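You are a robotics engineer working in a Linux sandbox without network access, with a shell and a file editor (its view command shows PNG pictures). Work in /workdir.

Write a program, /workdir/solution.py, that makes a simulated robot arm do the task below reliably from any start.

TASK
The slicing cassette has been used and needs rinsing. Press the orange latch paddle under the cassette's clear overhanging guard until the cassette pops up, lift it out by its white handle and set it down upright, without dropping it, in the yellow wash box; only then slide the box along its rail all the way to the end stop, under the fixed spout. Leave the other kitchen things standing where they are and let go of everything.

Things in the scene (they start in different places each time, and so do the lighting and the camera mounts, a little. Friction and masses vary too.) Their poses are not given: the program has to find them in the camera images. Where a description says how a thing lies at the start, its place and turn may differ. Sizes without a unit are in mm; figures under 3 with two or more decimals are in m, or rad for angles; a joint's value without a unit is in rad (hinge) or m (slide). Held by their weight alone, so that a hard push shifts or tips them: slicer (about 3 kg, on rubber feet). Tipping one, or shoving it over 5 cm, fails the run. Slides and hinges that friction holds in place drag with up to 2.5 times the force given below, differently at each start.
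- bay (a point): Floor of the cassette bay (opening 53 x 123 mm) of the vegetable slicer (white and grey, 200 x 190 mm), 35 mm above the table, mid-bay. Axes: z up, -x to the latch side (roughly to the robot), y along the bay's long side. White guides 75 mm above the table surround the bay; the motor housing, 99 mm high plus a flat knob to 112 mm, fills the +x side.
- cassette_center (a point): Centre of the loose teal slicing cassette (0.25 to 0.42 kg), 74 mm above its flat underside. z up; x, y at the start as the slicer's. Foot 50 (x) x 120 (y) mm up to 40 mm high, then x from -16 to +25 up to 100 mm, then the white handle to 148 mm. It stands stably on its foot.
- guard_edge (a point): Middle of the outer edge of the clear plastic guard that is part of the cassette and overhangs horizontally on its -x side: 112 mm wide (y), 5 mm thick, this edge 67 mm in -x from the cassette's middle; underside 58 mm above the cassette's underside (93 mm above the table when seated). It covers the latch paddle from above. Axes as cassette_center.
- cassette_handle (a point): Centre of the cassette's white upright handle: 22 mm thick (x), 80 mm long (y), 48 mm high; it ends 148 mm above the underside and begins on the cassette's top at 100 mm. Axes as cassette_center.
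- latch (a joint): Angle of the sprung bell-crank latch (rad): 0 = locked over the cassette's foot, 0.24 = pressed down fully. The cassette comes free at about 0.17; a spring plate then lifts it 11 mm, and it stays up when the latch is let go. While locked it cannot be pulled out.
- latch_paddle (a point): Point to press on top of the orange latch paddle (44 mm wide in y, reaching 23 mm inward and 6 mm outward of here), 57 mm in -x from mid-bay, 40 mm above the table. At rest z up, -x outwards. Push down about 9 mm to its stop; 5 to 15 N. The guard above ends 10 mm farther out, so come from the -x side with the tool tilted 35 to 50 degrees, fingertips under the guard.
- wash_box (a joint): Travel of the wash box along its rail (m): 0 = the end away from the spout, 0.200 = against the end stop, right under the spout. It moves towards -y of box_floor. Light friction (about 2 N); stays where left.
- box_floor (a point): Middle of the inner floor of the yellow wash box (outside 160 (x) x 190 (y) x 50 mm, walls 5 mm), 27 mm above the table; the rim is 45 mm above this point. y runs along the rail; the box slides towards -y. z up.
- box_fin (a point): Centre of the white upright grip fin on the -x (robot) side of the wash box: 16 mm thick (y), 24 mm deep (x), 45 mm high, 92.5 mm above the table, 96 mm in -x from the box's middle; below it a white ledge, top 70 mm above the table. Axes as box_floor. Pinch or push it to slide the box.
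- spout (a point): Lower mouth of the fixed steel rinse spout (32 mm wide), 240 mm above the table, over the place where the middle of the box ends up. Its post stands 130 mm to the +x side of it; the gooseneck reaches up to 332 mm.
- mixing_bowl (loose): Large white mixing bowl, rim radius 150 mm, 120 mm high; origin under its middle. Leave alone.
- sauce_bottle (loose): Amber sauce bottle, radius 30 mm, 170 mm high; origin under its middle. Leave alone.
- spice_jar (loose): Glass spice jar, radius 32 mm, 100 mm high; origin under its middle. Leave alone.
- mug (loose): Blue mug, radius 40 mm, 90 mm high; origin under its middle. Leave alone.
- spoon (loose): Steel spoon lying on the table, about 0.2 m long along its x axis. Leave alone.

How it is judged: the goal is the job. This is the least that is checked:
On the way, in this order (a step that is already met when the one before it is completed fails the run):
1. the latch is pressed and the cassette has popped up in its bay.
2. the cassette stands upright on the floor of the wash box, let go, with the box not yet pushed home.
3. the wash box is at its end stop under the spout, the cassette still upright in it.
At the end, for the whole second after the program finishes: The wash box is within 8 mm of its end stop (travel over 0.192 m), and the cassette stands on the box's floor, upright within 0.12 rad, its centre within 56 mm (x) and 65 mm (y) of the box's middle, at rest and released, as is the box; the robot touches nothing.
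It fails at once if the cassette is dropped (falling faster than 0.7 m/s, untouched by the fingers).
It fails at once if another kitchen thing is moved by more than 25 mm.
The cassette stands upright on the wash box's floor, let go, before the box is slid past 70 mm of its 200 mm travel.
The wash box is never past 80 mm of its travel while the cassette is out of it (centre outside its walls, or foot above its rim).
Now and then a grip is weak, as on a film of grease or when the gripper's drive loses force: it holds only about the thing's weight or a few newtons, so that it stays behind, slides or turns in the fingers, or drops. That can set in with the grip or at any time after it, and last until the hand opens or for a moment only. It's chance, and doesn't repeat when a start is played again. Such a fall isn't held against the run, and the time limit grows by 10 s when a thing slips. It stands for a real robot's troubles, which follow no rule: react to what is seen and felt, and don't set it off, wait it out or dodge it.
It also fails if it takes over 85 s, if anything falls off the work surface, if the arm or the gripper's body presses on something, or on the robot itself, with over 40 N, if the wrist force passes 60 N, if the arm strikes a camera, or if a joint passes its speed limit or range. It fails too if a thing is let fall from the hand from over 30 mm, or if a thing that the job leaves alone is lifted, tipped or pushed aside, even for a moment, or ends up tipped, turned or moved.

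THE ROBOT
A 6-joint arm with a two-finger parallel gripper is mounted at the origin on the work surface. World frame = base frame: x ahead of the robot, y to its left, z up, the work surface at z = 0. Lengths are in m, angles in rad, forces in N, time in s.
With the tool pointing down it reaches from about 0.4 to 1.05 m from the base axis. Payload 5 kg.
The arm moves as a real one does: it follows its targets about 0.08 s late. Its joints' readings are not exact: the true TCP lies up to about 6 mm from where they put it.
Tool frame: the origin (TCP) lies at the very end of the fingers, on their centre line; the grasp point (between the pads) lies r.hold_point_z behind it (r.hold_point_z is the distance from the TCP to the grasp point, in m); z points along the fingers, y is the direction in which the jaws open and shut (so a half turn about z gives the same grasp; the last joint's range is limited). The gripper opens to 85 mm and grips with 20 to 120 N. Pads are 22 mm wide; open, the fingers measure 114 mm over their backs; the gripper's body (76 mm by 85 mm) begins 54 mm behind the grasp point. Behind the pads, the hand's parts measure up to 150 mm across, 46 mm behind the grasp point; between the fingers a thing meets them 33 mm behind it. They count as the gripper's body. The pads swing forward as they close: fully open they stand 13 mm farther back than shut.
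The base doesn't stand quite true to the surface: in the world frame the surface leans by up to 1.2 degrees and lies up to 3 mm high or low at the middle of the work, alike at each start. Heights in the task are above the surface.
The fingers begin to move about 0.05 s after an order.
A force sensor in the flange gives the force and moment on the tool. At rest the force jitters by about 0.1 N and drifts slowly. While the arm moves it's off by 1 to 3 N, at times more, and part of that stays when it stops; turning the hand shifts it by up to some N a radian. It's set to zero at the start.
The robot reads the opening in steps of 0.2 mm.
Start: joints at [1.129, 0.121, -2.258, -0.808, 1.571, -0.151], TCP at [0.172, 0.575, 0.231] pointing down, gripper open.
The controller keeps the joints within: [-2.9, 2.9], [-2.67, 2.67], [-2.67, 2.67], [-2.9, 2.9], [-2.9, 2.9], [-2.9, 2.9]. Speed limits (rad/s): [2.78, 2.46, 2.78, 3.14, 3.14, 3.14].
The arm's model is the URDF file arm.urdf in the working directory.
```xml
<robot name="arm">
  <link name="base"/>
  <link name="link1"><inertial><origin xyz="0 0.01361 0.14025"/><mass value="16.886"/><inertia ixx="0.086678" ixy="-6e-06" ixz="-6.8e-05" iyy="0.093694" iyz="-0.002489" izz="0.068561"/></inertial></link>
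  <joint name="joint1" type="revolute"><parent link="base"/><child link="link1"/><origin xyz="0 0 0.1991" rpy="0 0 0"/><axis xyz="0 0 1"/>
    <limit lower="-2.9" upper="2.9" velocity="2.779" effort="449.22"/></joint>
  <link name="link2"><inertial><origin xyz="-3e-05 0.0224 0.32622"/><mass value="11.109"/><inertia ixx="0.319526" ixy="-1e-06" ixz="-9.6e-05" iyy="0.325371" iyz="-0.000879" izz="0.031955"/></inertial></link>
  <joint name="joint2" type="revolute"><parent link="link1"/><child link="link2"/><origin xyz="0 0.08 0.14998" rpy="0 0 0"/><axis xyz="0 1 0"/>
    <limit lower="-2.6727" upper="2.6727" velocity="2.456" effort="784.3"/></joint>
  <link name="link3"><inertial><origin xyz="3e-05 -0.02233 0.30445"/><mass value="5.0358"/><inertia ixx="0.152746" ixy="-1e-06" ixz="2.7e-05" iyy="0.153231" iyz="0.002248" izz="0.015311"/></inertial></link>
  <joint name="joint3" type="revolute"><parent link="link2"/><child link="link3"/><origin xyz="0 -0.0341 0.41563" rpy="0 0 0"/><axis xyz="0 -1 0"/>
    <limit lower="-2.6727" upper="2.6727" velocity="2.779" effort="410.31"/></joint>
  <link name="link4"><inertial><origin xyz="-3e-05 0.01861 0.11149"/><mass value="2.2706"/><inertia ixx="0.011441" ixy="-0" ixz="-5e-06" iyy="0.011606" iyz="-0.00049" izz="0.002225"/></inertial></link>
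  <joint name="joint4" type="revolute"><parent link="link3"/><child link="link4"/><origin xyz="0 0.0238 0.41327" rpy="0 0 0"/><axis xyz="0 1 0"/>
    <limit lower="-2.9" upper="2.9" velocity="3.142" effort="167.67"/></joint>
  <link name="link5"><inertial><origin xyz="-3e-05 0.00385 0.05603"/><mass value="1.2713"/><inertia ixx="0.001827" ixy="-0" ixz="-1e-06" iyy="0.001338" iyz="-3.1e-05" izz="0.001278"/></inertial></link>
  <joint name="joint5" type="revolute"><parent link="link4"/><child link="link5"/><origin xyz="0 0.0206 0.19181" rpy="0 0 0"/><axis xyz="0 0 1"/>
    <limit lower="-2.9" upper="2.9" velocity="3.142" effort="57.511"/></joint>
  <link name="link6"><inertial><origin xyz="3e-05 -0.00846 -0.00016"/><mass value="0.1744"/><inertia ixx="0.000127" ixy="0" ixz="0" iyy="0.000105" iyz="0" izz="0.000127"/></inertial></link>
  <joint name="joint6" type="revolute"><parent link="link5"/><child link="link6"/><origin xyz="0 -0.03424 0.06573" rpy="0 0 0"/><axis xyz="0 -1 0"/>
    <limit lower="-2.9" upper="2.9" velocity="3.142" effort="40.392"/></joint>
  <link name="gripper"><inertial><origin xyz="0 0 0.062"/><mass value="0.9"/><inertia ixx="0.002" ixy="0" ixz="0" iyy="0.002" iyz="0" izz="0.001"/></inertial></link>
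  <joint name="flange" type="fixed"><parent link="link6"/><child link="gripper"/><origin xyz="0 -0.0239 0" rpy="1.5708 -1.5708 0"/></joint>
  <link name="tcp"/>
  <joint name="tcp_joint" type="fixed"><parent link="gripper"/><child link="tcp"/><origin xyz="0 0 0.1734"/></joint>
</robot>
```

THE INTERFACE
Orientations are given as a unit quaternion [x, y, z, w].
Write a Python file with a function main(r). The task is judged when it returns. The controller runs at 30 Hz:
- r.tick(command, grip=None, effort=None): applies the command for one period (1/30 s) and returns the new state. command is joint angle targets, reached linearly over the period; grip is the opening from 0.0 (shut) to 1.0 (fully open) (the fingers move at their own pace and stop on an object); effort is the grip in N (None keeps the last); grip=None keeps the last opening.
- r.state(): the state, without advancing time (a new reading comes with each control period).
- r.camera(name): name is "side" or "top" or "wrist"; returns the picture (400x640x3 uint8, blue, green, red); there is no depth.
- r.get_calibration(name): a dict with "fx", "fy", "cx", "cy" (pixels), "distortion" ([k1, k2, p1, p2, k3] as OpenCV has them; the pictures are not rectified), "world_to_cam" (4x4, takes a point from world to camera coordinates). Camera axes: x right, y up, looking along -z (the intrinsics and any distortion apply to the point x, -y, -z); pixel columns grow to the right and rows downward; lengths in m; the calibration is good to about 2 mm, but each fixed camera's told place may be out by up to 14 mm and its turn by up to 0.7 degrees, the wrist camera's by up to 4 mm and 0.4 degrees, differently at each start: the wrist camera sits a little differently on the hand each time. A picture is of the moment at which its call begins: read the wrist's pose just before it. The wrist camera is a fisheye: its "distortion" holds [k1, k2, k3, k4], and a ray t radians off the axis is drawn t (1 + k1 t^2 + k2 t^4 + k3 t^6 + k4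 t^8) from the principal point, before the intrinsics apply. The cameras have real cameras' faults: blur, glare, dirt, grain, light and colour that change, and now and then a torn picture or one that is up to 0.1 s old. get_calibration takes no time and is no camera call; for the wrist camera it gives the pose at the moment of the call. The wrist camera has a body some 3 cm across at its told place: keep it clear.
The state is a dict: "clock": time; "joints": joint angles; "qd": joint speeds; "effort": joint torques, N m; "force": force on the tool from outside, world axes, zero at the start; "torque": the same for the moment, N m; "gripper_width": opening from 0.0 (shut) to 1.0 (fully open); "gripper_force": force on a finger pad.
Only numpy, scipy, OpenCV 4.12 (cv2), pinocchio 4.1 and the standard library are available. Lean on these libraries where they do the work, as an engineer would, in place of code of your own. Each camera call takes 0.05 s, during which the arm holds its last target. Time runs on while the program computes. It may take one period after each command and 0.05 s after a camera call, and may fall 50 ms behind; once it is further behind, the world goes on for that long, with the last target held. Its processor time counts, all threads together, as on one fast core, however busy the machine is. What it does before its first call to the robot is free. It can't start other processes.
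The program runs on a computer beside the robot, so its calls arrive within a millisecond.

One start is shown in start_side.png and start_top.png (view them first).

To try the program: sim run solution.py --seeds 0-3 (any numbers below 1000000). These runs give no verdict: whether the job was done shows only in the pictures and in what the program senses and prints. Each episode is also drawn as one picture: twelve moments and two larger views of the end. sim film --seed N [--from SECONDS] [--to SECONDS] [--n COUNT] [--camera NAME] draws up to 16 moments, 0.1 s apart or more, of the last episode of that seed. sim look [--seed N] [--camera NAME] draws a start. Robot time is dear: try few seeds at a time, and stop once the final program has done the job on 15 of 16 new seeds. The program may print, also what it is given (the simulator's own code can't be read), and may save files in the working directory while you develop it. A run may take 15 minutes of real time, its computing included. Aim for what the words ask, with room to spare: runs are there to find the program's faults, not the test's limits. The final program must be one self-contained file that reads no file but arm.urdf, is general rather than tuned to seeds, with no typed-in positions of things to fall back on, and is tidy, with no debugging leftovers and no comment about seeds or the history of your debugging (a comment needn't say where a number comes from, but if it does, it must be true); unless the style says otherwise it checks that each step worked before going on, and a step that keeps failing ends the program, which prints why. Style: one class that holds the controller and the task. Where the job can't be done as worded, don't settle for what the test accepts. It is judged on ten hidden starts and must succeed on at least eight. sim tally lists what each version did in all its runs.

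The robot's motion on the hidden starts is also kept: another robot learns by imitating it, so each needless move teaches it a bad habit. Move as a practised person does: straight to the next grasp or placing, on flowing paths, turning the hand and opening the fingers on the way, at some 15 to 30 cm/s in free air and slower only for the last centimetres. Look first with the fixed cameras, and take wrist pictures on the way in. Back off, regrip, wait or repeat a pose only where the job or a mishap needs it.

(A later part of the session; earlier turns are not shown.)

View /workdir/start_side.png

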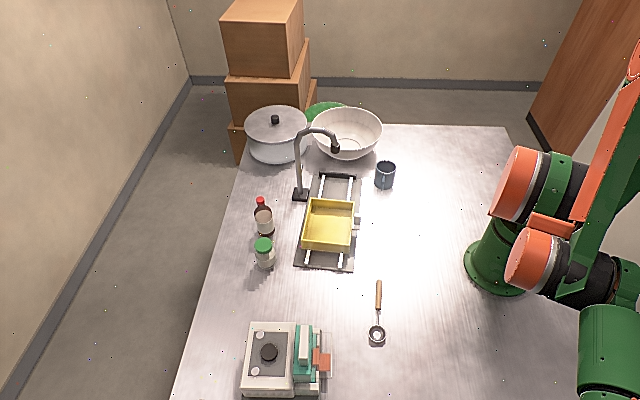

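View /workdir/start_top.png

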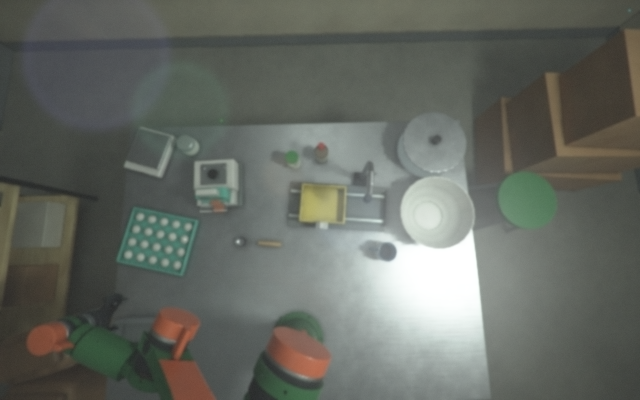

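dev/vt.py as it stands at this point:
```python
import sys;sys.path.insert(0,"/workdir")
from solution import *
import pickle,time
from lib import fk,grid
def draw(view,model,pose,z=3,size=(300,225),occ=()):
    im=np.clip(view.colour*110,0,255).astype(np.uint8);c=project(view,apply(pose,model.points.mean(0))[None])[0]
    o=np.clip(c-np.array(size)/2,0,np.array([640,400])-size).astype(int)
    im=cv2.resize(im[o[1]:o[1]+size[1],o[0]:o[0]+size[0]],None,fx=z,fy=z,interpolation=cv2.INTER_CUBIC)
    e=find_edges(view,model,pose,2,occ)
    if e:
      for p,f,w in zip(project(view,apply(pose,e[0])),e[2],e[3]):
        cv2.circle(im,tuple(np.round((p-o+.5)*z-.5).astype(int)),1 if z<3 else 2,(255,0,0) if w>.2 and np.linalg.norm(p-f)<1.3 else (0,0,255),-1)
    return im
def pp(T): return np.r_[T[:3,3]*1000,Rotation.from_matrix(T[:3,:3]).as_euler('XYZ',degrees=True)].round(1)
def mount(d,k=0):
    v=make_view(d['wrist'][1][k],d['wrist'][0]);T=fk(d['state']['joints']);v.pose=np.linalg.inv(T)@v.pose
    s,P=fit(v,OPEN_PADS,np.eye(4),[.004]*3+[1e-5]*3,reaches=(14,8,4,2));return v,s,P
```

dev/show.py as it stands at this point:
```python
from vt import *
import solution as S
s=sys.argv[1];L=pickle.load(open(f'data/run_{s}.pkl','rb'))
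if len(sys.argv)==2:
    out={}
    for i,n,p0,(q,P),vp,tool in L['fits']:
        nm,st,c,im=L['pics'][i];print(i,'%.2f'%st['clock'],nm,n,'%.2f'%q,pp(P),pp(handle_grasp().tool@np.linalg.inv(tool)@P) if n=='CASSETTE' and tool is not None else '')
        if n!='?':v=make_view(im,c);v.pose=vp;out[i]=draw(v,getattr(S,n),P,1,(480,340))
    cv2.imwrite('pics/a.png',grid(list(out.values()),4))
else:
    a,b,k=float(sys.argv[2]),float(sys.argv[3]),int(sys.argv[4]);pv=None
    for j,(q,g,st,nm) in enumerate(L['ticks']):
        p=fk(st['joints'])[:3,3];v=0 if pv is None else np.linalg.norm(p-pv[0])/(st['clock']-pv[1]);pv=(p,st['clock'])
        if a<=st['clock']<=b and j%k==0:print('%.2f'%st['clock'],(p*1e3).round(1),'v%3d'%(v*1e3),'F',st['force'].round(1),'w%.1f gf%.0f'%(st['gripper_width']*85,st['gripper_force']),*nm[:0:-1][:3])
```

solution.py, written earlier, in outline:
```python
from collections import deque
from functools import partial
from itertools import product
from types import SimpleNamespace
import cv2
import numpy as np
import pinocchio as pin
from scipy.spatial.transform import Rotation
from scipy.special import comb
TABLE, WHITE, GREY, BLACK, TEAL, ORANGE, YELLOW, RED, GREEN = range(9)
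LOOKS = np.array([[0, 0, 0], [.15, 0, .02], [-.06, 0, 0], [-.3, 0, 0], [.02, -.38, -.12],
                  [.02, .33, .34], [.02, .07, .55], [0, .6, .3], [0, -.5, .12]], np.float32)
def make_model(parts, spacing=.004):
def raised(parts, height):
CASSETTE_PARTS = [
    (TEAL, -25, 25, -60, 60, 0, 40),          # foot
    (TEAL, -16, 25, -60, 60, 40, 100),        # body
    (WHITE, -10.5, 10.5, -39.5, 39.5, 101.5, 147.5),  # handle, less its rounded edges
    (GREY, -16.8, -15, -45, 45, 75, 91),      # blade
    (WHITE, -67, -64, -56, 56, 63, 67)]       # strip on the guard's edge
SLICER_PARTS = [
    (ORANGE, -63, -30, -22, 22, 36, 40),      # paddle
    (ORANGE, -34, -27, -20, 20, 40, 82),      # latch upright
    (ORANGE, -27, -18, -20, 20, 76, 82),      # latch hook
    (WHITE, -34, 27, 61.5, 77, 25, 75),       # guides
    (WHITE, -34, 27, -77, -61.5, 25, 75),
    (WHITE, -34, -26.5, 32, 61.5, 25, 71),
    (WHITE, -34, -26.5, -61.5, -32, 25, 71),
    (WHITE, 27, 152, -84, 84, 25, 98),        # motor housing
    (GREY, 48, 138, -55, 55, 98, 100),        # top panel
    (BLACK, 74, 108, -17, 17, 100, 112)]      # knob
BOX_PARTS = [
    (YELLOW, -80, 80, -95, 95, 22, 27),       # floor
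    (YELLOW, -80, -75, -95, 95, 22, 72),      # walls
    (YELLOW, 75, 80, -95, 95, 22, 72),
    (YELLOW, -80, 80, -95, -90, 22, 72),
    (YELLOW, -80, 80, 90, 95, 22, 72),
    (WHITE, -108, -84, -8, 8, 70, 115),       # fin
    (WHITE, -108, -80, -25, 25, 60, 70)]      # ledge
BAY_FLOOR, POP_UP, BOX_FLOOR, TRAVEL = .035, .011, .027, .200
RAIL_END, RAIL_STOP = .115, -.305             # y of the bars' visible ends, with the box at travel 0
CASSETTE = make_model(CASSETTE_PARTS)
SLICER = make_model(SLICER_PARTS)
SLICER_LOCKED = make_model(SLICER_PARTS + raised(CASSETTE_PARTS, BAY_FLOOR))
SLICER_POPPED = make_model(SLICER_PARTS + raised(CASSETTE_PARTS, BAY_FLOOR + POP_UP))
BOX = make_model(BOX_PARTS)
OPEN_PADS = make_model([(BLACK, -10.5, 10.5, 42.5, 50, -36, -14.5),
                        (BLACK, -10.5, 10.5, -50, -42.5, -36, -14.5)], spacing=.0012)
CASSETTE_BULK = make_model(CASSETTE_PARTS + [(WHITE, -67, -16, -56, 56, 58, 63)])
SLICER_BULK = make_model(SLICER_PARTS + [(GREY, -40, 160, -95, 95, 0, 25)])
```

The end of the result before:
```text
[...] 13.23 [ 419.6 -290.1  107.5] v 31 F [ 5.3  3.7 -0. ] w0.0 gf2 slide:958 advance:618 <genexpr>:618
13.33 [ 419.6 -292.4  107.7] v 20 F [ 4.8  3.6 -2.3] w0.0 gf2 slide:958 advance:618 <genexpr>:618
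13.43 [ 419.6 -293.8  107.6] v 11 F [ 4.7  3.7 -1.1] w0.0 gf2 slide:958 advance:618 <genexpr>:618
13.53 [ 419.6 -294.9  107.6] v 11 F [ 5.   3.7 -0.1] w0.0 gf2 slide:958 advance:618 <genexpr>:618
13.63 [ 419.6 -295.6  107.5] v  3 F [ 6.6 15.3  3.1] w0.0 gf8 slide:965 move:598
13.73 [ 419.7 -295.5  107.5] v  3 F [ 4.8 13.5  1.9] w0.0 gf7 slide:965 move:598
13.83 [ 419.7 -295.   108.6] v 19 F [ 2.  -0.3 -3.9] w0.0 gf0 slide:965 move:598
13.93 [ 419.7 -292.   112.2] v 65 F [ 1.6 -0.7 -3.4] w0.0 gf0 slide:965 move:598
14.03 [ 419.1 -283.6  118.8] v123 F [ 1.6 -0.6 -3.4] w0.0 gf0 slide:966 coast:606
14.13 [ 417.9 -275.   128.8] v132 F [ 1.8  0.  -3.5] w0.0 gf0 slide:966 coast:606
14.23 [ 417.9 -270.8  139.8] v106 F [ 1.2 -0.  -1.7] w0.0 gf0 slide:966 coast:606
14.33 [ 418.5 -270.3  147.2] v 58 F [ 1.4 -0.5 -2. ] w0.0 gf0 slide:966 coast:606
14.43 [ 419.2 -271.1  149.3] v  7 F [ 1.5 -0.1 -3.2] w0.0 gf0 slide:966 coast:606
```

```bash
cd /workdir; cat > dev/sum.py <<'E'
from vt import *
import solution as S
for s in sys.argv[1:]:
    L=pickle.load(open(f'data/run_{s}.pkl','rb'));F=L['fits'];print('== seed',s,'pics',len(L['pics']))
    print(' ',' '.join('%s%d'%({'SLICER_LOCKED':'L','SLICER_POPPED':'P','SLICER':'S','BOX':'B','CASSETTE':'C','OPEN_PADS':'F'}[f[1]],100*f[3][0]) for f in F[:40]))
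    sl=[f[3][1] for f in F if f[1]=='SLICER'];bx=[f for f in F if f[1]=='BOX']
    if not sl: continue
    sl=sl[0];B=bx[min(2,len(bx)-1)][3][1];tr=[]
    for k,f in enumerate(bx[:-1]):
        n,st,c,im=L['pics'][f[0]];v=make_view(im,c);v.pose=f[4];tr.append(round(1e3*rail_travel(v,f[3][1],k==0)))
    print('  slicer',pp(sl),choose_press(F[0][3][1]),'box',pp(B)[[0,1,5]],choose_push(B),'travel',tr,'moved %.1f'%(1e3*(B-bx[-1][3][1])[:3,3]@B[:3,1]))
    ph={};pv=None;cas=B@PLACE;SB=make_model(SLICER_PARTS[1:])
    for q,g,st,nm in L['ticks']:
        names=[x.split(':')[0] for x in nm[::-1]];k=names[1] if names[0]=='transfer' else names[0]
        T=fk(st['joints']);e=ph.setdefault(k,[0,1,1]);e[0]=max(e[0],np.linalg.norm(st['force']));e[1]=min(e[1],arm_room(T))
        if k=='unlatch' and np.linalg.norm((T-sl)[:2,3])<.15:
            if 'advance' in names: pv=1
            e[2]=min(e[2],clearance(apply(T,hand_points(st['gripper_width']*.085) if st['gripper_width']>.01 else SHUT_HAND),[(SB,sl),(CASSETTE_BULK,sl@frame((0,0,.046 if pv and 'advance' not in names else .035)))]))
        if k=='slide' and (T-B)[:3,3]@B[:3,1]>-.003 and not((T-B)[2,3]<.12 and (T-B)[:3,3]@B[:3,1]<.03):
            e[2]=min(e[2],clearance(apply(T,hand_points(max(st['gripper_width'],0)*.085)),[(CASSETTE_BULK,cas)]))
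    print('  F/room/clear',' '.join('%s %d/%d/%s'%(k,e[0],e[1]*1e3,'%d'%(e[2]*1e3) if e[2]<1 else '-') for k,e in ph.items()))
E
python3 dev/sum.py 1 11 9; python3 dev/show.py 9 11 30 2
```

View /workdir/pics/film_21_9.png

```text
== seed 1 pics 13
  L91 B99 F54 L77 L82 L83 S85 L63 P86 P81 C90 C93 B93 C79 B87 B100
  slicer [634.9 250.5  -5.6  -0.2  -0.2  21.9] (35, 25) box [ 510.2 -124.4    2.2] 35 travel [6, 4, 3] moved 191.4
  F/room/clear calibrate_wrist 0/160/- unlatch 21/20/7 lift 9/225/- carry 7/92/- set_down 13/86/- slide 17/38/7
== seed 11 pics 13
  L83 B87 F56 L85 L86 L85 S71 L50 P72 P66 C61 C58 C63 C63 C53 C45 C48 C53 B74 C82 B67 B65
  slicer [493.8 189.2  -8.3  -0.3  -0.5   0.2] (40, -40) box [ 588.2 -128.3   -0.2] 0 travel [29, 28, 28] moved 170.5
  F/room/clear calibrate_wrist 0/160/- unlatch 23/17/11 lift 7/72/- carry 7/76/- set_down 9/166/- slide 21/39/7
== seed 9 pics 14
  L84 B83 F45 L73 L70 L79 S72 L37 P56 P85 C91 C92 B91 B94 C79 B85 B100
  slicer [608.7 304.9  -3.7  -0.1   0.   24. ] (35, 35) box [529.7  20.9  -4.8] 55 travel [12, 3, 1, 1] moved 194.3
  F/room/clear calibrate_wrist 0/160/- unlatch 14/25/8 lift 7/225/- carry 6/117/- set_down 26/91/- slide 34/5/7
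11.02 [443.7  80.3 149.5] v159 F [-0.4 -0.1 -1.4] w0.0 gf0 slide:953 move:598
11.08 [442.8  79.8 138.6] v163 F [-0.9  0.3 -0. ] w0.0 gf0 slide:954 move:598
11.15 [441.7  78.8 128.5] v148 F [-0.6 -0.1 -1.4] w0.0 gf0 slide:954 move:598
11.22 [440.2  77.  119.9] v129 F [ 0.2 -0.1 -1.7] w0.0 gf0 slide:955 move:598
11.28 [438.4  73.7 113.2] v111 F [ 0.4  0.3 -1.4] w0.0 gf0 slide:955 move:598
11.35 [437.7  68.4 109.1] v100 F [-0.5  0.4 -1.9] w0.0 gf0 slide:955 move:598
11.42 [437.5  61.6 107.1] v107 F [ 0.1 -0.3 -0.9] w0.0 gf0 slide:955 move:598
11.48 [437.3  54.2 106.4] v115 F [-8.5  3.2 11.2] w-0.0 gf6 slide:955 move:598
11.55 [436.5  45.7 106.5] v131 F [-9.5  4.4 12.2] w-0.0 gf6 slide:955 move:598
11.62 [435.5  36.1 106.9] v149 F [-5.3  3.6  0.5] w-0.0 gf2 slide:955 move:598
11.68 [434.8  25.4 107.8] v164 F [-1.9  3.2 -1.4] w0.0 gf1 slide:958 advance:618 <genexpr>:618
11.75 [434.2  14.  108.8] v173 F [-0.4  4.1 -0.5] w0.0 gf1 slide:958 advance:618 <genexpr>:618
11.82 [433.6   2.5 109.6] v174 F [-1.   3.7  0. ] w0.0 gf1 slide:958 advance:618 <genexpr>:618
11.88 [432.7  -9.  110.3] v171 F [-0.6  4.   0.5] w0.0 gf1 slide:958 advance:618 <genexpr>:618
11.95 [431.7 -20.2 110.7] v169 F [ 0.7  4.1 -0.4] w0.0 gf1 slide:958 advance:618 <genexpr>:618
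12.02 [430.6 -31.5 111.2] v169 F [0.4 3.3 0.2] w0.0 gf1 slide:958 advance:618 <genexpr>:618
12.08 [429.6 -42.8 111.9] v171 F [-0.4  4.2 -0.4] w0.0 gf1 slide:958 advance:618 <genexpr>:618
12.15 [428.6 -54.1 112.4] v170 F [-0.2  4.7 -1.1] w0.0 gf1 slide:958 advance:618 <genexpr>:618
12.22 [427.6 -65.3 112.9] v169 F [ 0.4  2.8 -1.1] w0.0 gf1 slide:958 advance:618 <genexpr>:618
12.28 [426.5 -76.5 113.3] v168 F [1.  3.8 0.1] w0.0 gf1 slide:958 advance:618 <genexpr>:618
12.35 [425.4 -87.5 113.7] v163 F [1.1 3.8 0.1] w0.0 gf1 slide:958 advance:618 <genexpr>:618
12.42 [424.4 -97.7 114.2] v151 F [-0.5  3.4  0.1] w0.0 gf1 slide:958 advance:618 <genexpr>:618
12.48 [ 423.6 -106.8  114.5] v130 F [-0.8  3.4 -0.3] w0.0 gf1 slide:958 advance:618 <genexpr>:618
12.55 [ 422.9 -114.   114.3] v101 F [1.2 2.2 4. ] w0.0 gf3 slide:958 advance:618 <genexpr>:618
12.62 [ 422.4 -119.2  113.8] v 71 F [-1.3  3.7 18.9] w-0.0 gf9 slide:958 advance:618 <genexpr>:618
12.68 [ 422.2 -123.1  113.6] v 54 F [-4.2  3.3 32.7] w-0.0 gf15 slide:958 advance:618 <genexpr>:618
12.75 [ 421.9 -126.1  113.6] v 42 F [-4.5  3.  31.6] w-0.0 gf14 slide:958 advance:618 <genexpr>:618
12.82 [ 421.6 -128.3  113.7] v 31 F [-2.9  2.5 25. ] w-0.0 gf11 slide:958 advance:618 <genexpr>:618
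12.88 [ 421.5 -129.9  113.9] v 20 F [-0.3  2.6 20.5] w-0.0 gf9 slide:958 advance:618 <genexpr>:618
12.95 [ 421.3 -130.8  113.9] v 12 F [-0.1  2.7 20. ] w-0.0 gf9 slide:958 advance:618 <genexpr>:618
13.02 [ 421.2 -131.5  113.9] v  9 F [ 1.   2.5 20.1] w-0.0 gf9 slide:958 advance:618 <genexpr>:618
13.08 [ 421.2 -132.1  113.9] v  9 F [ 1.1  3.1 20. ] w-0.0 gf9 slide:958 advance:618 <genexpr>:618
13.15 [ 421.1 -132.7  113.9] v  9 F [ 1.1  2.6 18.8] w-0.0 gf9 slide:958 advance:618 <genexpr>:618
13.22 [ 421.  -133.5  113.9] v 10 F [ 1.3  1.9 17.7] w0.0 gf8 slide:958 advance:618 <genexpr>:618
13.28 [ 421.  -134.2  114. ] v 11 F [ 1.9  2.3 17.1] w0.0 gf8 slide:958 advance:618 <genexpr>:618
13.35 [ 420.9 -134.9  114. ] v 11 F [ 1.5  2.5 16.6] w0.0 gf8 slide:958 advance:618 <genexpr>:618
13.42 [ 420.8 -135.6  114. ] v 10 F [ 1.8  2.8 16.4] w0.0 gf8 slide:958 advance:618 <genexpr>:618
13.48 [ 420.7 -136.3  114. ] v 10 F [ 2.2  3.1 15.6] w0.0 gf8 slide:958 advance:618 <genexpr>:618
13.55 [ 420.7 -137.1  114. ] v 10 F [ 2.5  2.9 15.5] w0.0 gf8 slide:958 advance:618 <genexpr>:618
13.62 [ 420.6 -137.8  114. ] v 10 F [ 2.6  2.7 14.5] w0.0 gf7 slide:958 advance:618 <genexpr>:618
13.68 [ 420.5 -138.5  114.1] v 11 F [ 3.2  2.7 14.3] w0.0 gf7 slide:958 advance:618 <genexpr>:618
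13.75 [ 420.4 -139.2  114.1] v 10 F [ 3.4  2.2 13.6] w0.0 gf7 slide:958 advance:618 <genexpr>:618
13.82 [ 420.4 -140.   114.1] v 10 F [ 3.3  2.5 13.4] w0.0 gf7 slide:958 advance:618 <genexpr>:618
13.88 [ 420.3 -140.7  114.1] v 10 F [ 3.8  2.7 13.2] w0.0 gf7 slide:958 advance:618 <genexpr>:618
13.95 [ 420.2 -141.4  114.1] v 11 F [ 3.7  2.4 13. ] w0.0 gf6 slide:958 advance:618 <genexpr>:618
14.02 [ 420.1 -142.1  114.1] v 10 F [ 3.7  2.6 12.5] w0.0 gf6 slide:958 advance:618 <genexpr>:618
14.08 [ 420.1 -142.8  114.1] v 10 F [ 4.1  2.8 12. ] w0.0 gf6 slide:958 advance:618 <genexpr>:618
14.15 [ 420.  -143.4  114.1] v  5 F [ 6.  11.6 12.7] w0.0 gf9 slide:958 advance:618 <genexpr>:618
14.22 [ 420.  -143.5  114.2] v  2 F [ 7.4 14.2 10.3] w0.0 gf9 slide:965 move:598
14.28 [ 420.2 -143.5  114.8] v 11 F [-0.4  8.1 -0.3] w0.0 gf3 slide:965 move:598
14.35 [ 420.7 -143.6  115.8] v 18 F [ 0.1 -0.3 -1.5] w0.0 gf0 slide:965 move:598
14.42 [ 421.1 -142.8  117.3] v 31 F [ 0.3 -0.8 -1.5] w0.0 gf0 slide:965 move:598
14.48 [ 421.9 -139.7  119.8] v 68 F [ 0.2 -0.8 -0.9] w0.0 gf0 slide:965 move:598
14.55 [ 422.  -134.5  123.5] v105 F [ 1.1  0.2 -1. ] w0.0 gf0 slide:966 coast:606
14.62 [ 421.5 -128.2  128.9] v128 F [ 0.4 -0.7 -1.7] w0.0 gf0 slide:966 coast:606
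14.68 [ 421.  -122.8  135.7] v130 F [-0.5  0.1 -0.9] w0.0 gf0 slide:966 coast:606
14.75 [ 420.9 -119.2  142.9] v115 F [-0.1 -0.4 -0.8] w0.0 gf0 slide:966 coast:606
14.82 [ 421.  -117.6  149.1] v 88 F [-0.1 -0.2  0.2] w0.0 gf0 slide:966 coast:606
14.88 [ 421.9 -117.9  153.5] v 61 F [-0.   0.2 -0.1] w0.0 gf0 slide:966 coast:606
14.95 [ 422.8 -118.8  155.6] v 28 F [ 0.3 -0.7 -0.4] w0.0 gf0 slide:966 coast:606
15.02 [ 423.  -119.   155.7] v  5 F [ 0.2 -0.1 -0.2] w0.0 gf0 slide:968 confirm:702 sight:693
```

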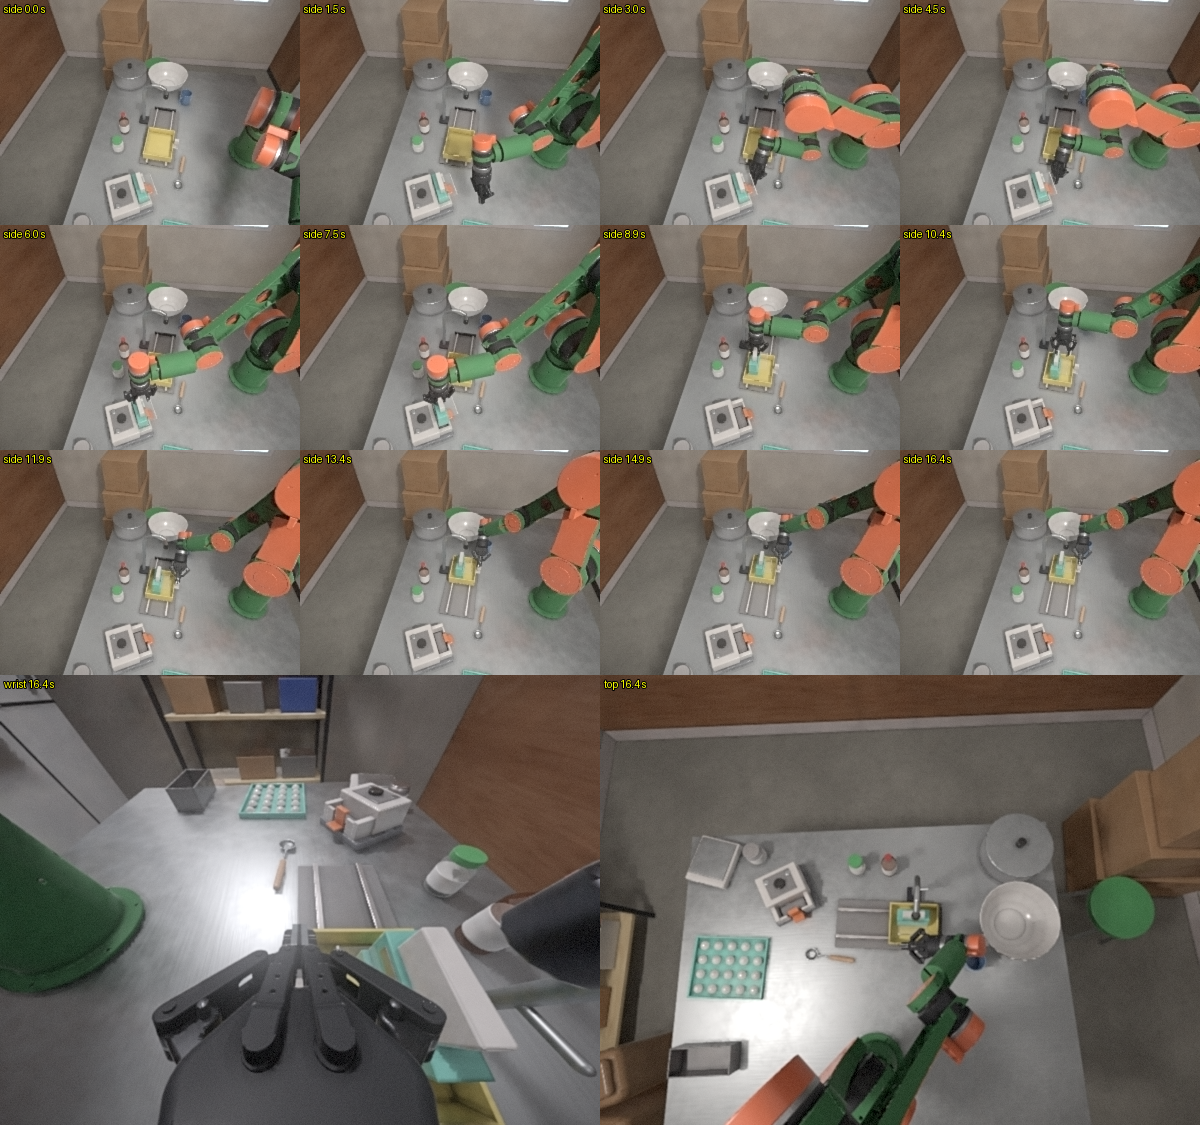

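```bash
cd /workdir; python3 dev/show.py 11
```

View /workdir/pics/a.png

```text
0 0.00 side SLICER_LOCKED 0.83 [502.3 190.9  -0.1  -0.   -0.    1. ] 
0 0.00 side BOX 0.88 [ 601.6 -125.    -0.1    0.    -0.     0.6] 
1 0.13 wrist OPEN_PADS 0.57 [172.1 571.5 232.5 180.   -0.  -73.3] 
2 1.62 wrist SLICER_LOCKED 0.86 [493.3 187.7  -5.2  -0.3  -0.4   0. ] 
3 2.13 wrist SLICER_LOCKED 0.87 [493.8 188.6  -6.4  -0.4  -0.5  -0.1] 
4 2.45 wrist SLICER_LOCKED 0.86 [493.7 188.4  -6.9  -0.4  -0.4   0. ] 
5 4.73 wrist SLICER 0.72 [493.8 189.2  -8.3  -0.3  -0.5   0.2] 
5 4.73 wrist SLICER_LOCKED 0.51 [494.9 188.6 -10.2  -0.2  -0.1   0.2] 
5 4.73 wrist SLICER_POPPED 0.72 [494.4 189.2  -7.5  -0.3   0.1   0. ] 
6 5.92 wrist SLICER_POPPED 0.66 [494.9 190.8  -5.6  -0.2  -0.1  -0.1] 
7 6.83 wrist CASSETTE 0.62 [497.8 188.   36.   -1.2  -0.8   1.5] [ 2.4 -3.  -5.6 -1.  -0.5  1.6]
7 6.83 wrist CASSETTE 0.58 [498.7 187.6  33.7  -1.3  -1.2   1.3] [ 3.3 -3.4 -7.8 -1.1 -0.9  1.4]
7 6.83 wrist CASSETTE 0.64 [499.  187.8  33.7  -1.2  -1.4   0.9] [ 3.5 -3.2 -7.8 -1.  -1.2  0.9]
7 6.83 wrist CASSETTE 0.63 [498.8 187.7  33.1  -1.1  -1.3   1. ] [ 3.3 -3.3 -8.5 -1.  -1.   1.1]
8 7.25 wrist CASSETTE 0.53 [496.2 188.7  51.3  -0.9  -0.8   1. ] [ 2.6 -2.  -4.6 -0.7 -0.7  1.2]
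8 7.25 wrist CASSETTE 0.45 [496.9 188.1  48.5  -1.   -0.8   2.2] [ 3.3 -2.6 -7.4 -0.8 -0.7  2.3]
8 7.25 wrist CASSETTE 0.49 [497.3 188.   47.8  -0.9  -1.1   1.3] [ 3.7 -2.7 -8.1 -0.7 -1.1  1.5]
8 7.25 wrist CASSETTE 0.53 [497.2 187.9  47.3  -0.9  -1.2   1. ] [ 3.6 -2.8 -8.6 -0.7 -1.1  1.2]
9 8.70 wrist BOX 0.74 [ 588.  -129.1   -3.2   -0.     0.     0.6] 
10 8.92 wrist CASSETTE 0.83 [ 612.  -116.3   95.3    0.3    0.5   -0.3] [ 1.1 -1.4 -0.3 -0.7 -0.5 -0.1]
11 10.13 wrist BOX 0.67 [ 588.2 -128.3   -5.2   -0.1    0.1   -0.2] 
12 13.88 wrist BOX 0.66 [ 589.1 -298.8   -3.3   -0.     0.     1.9]
```

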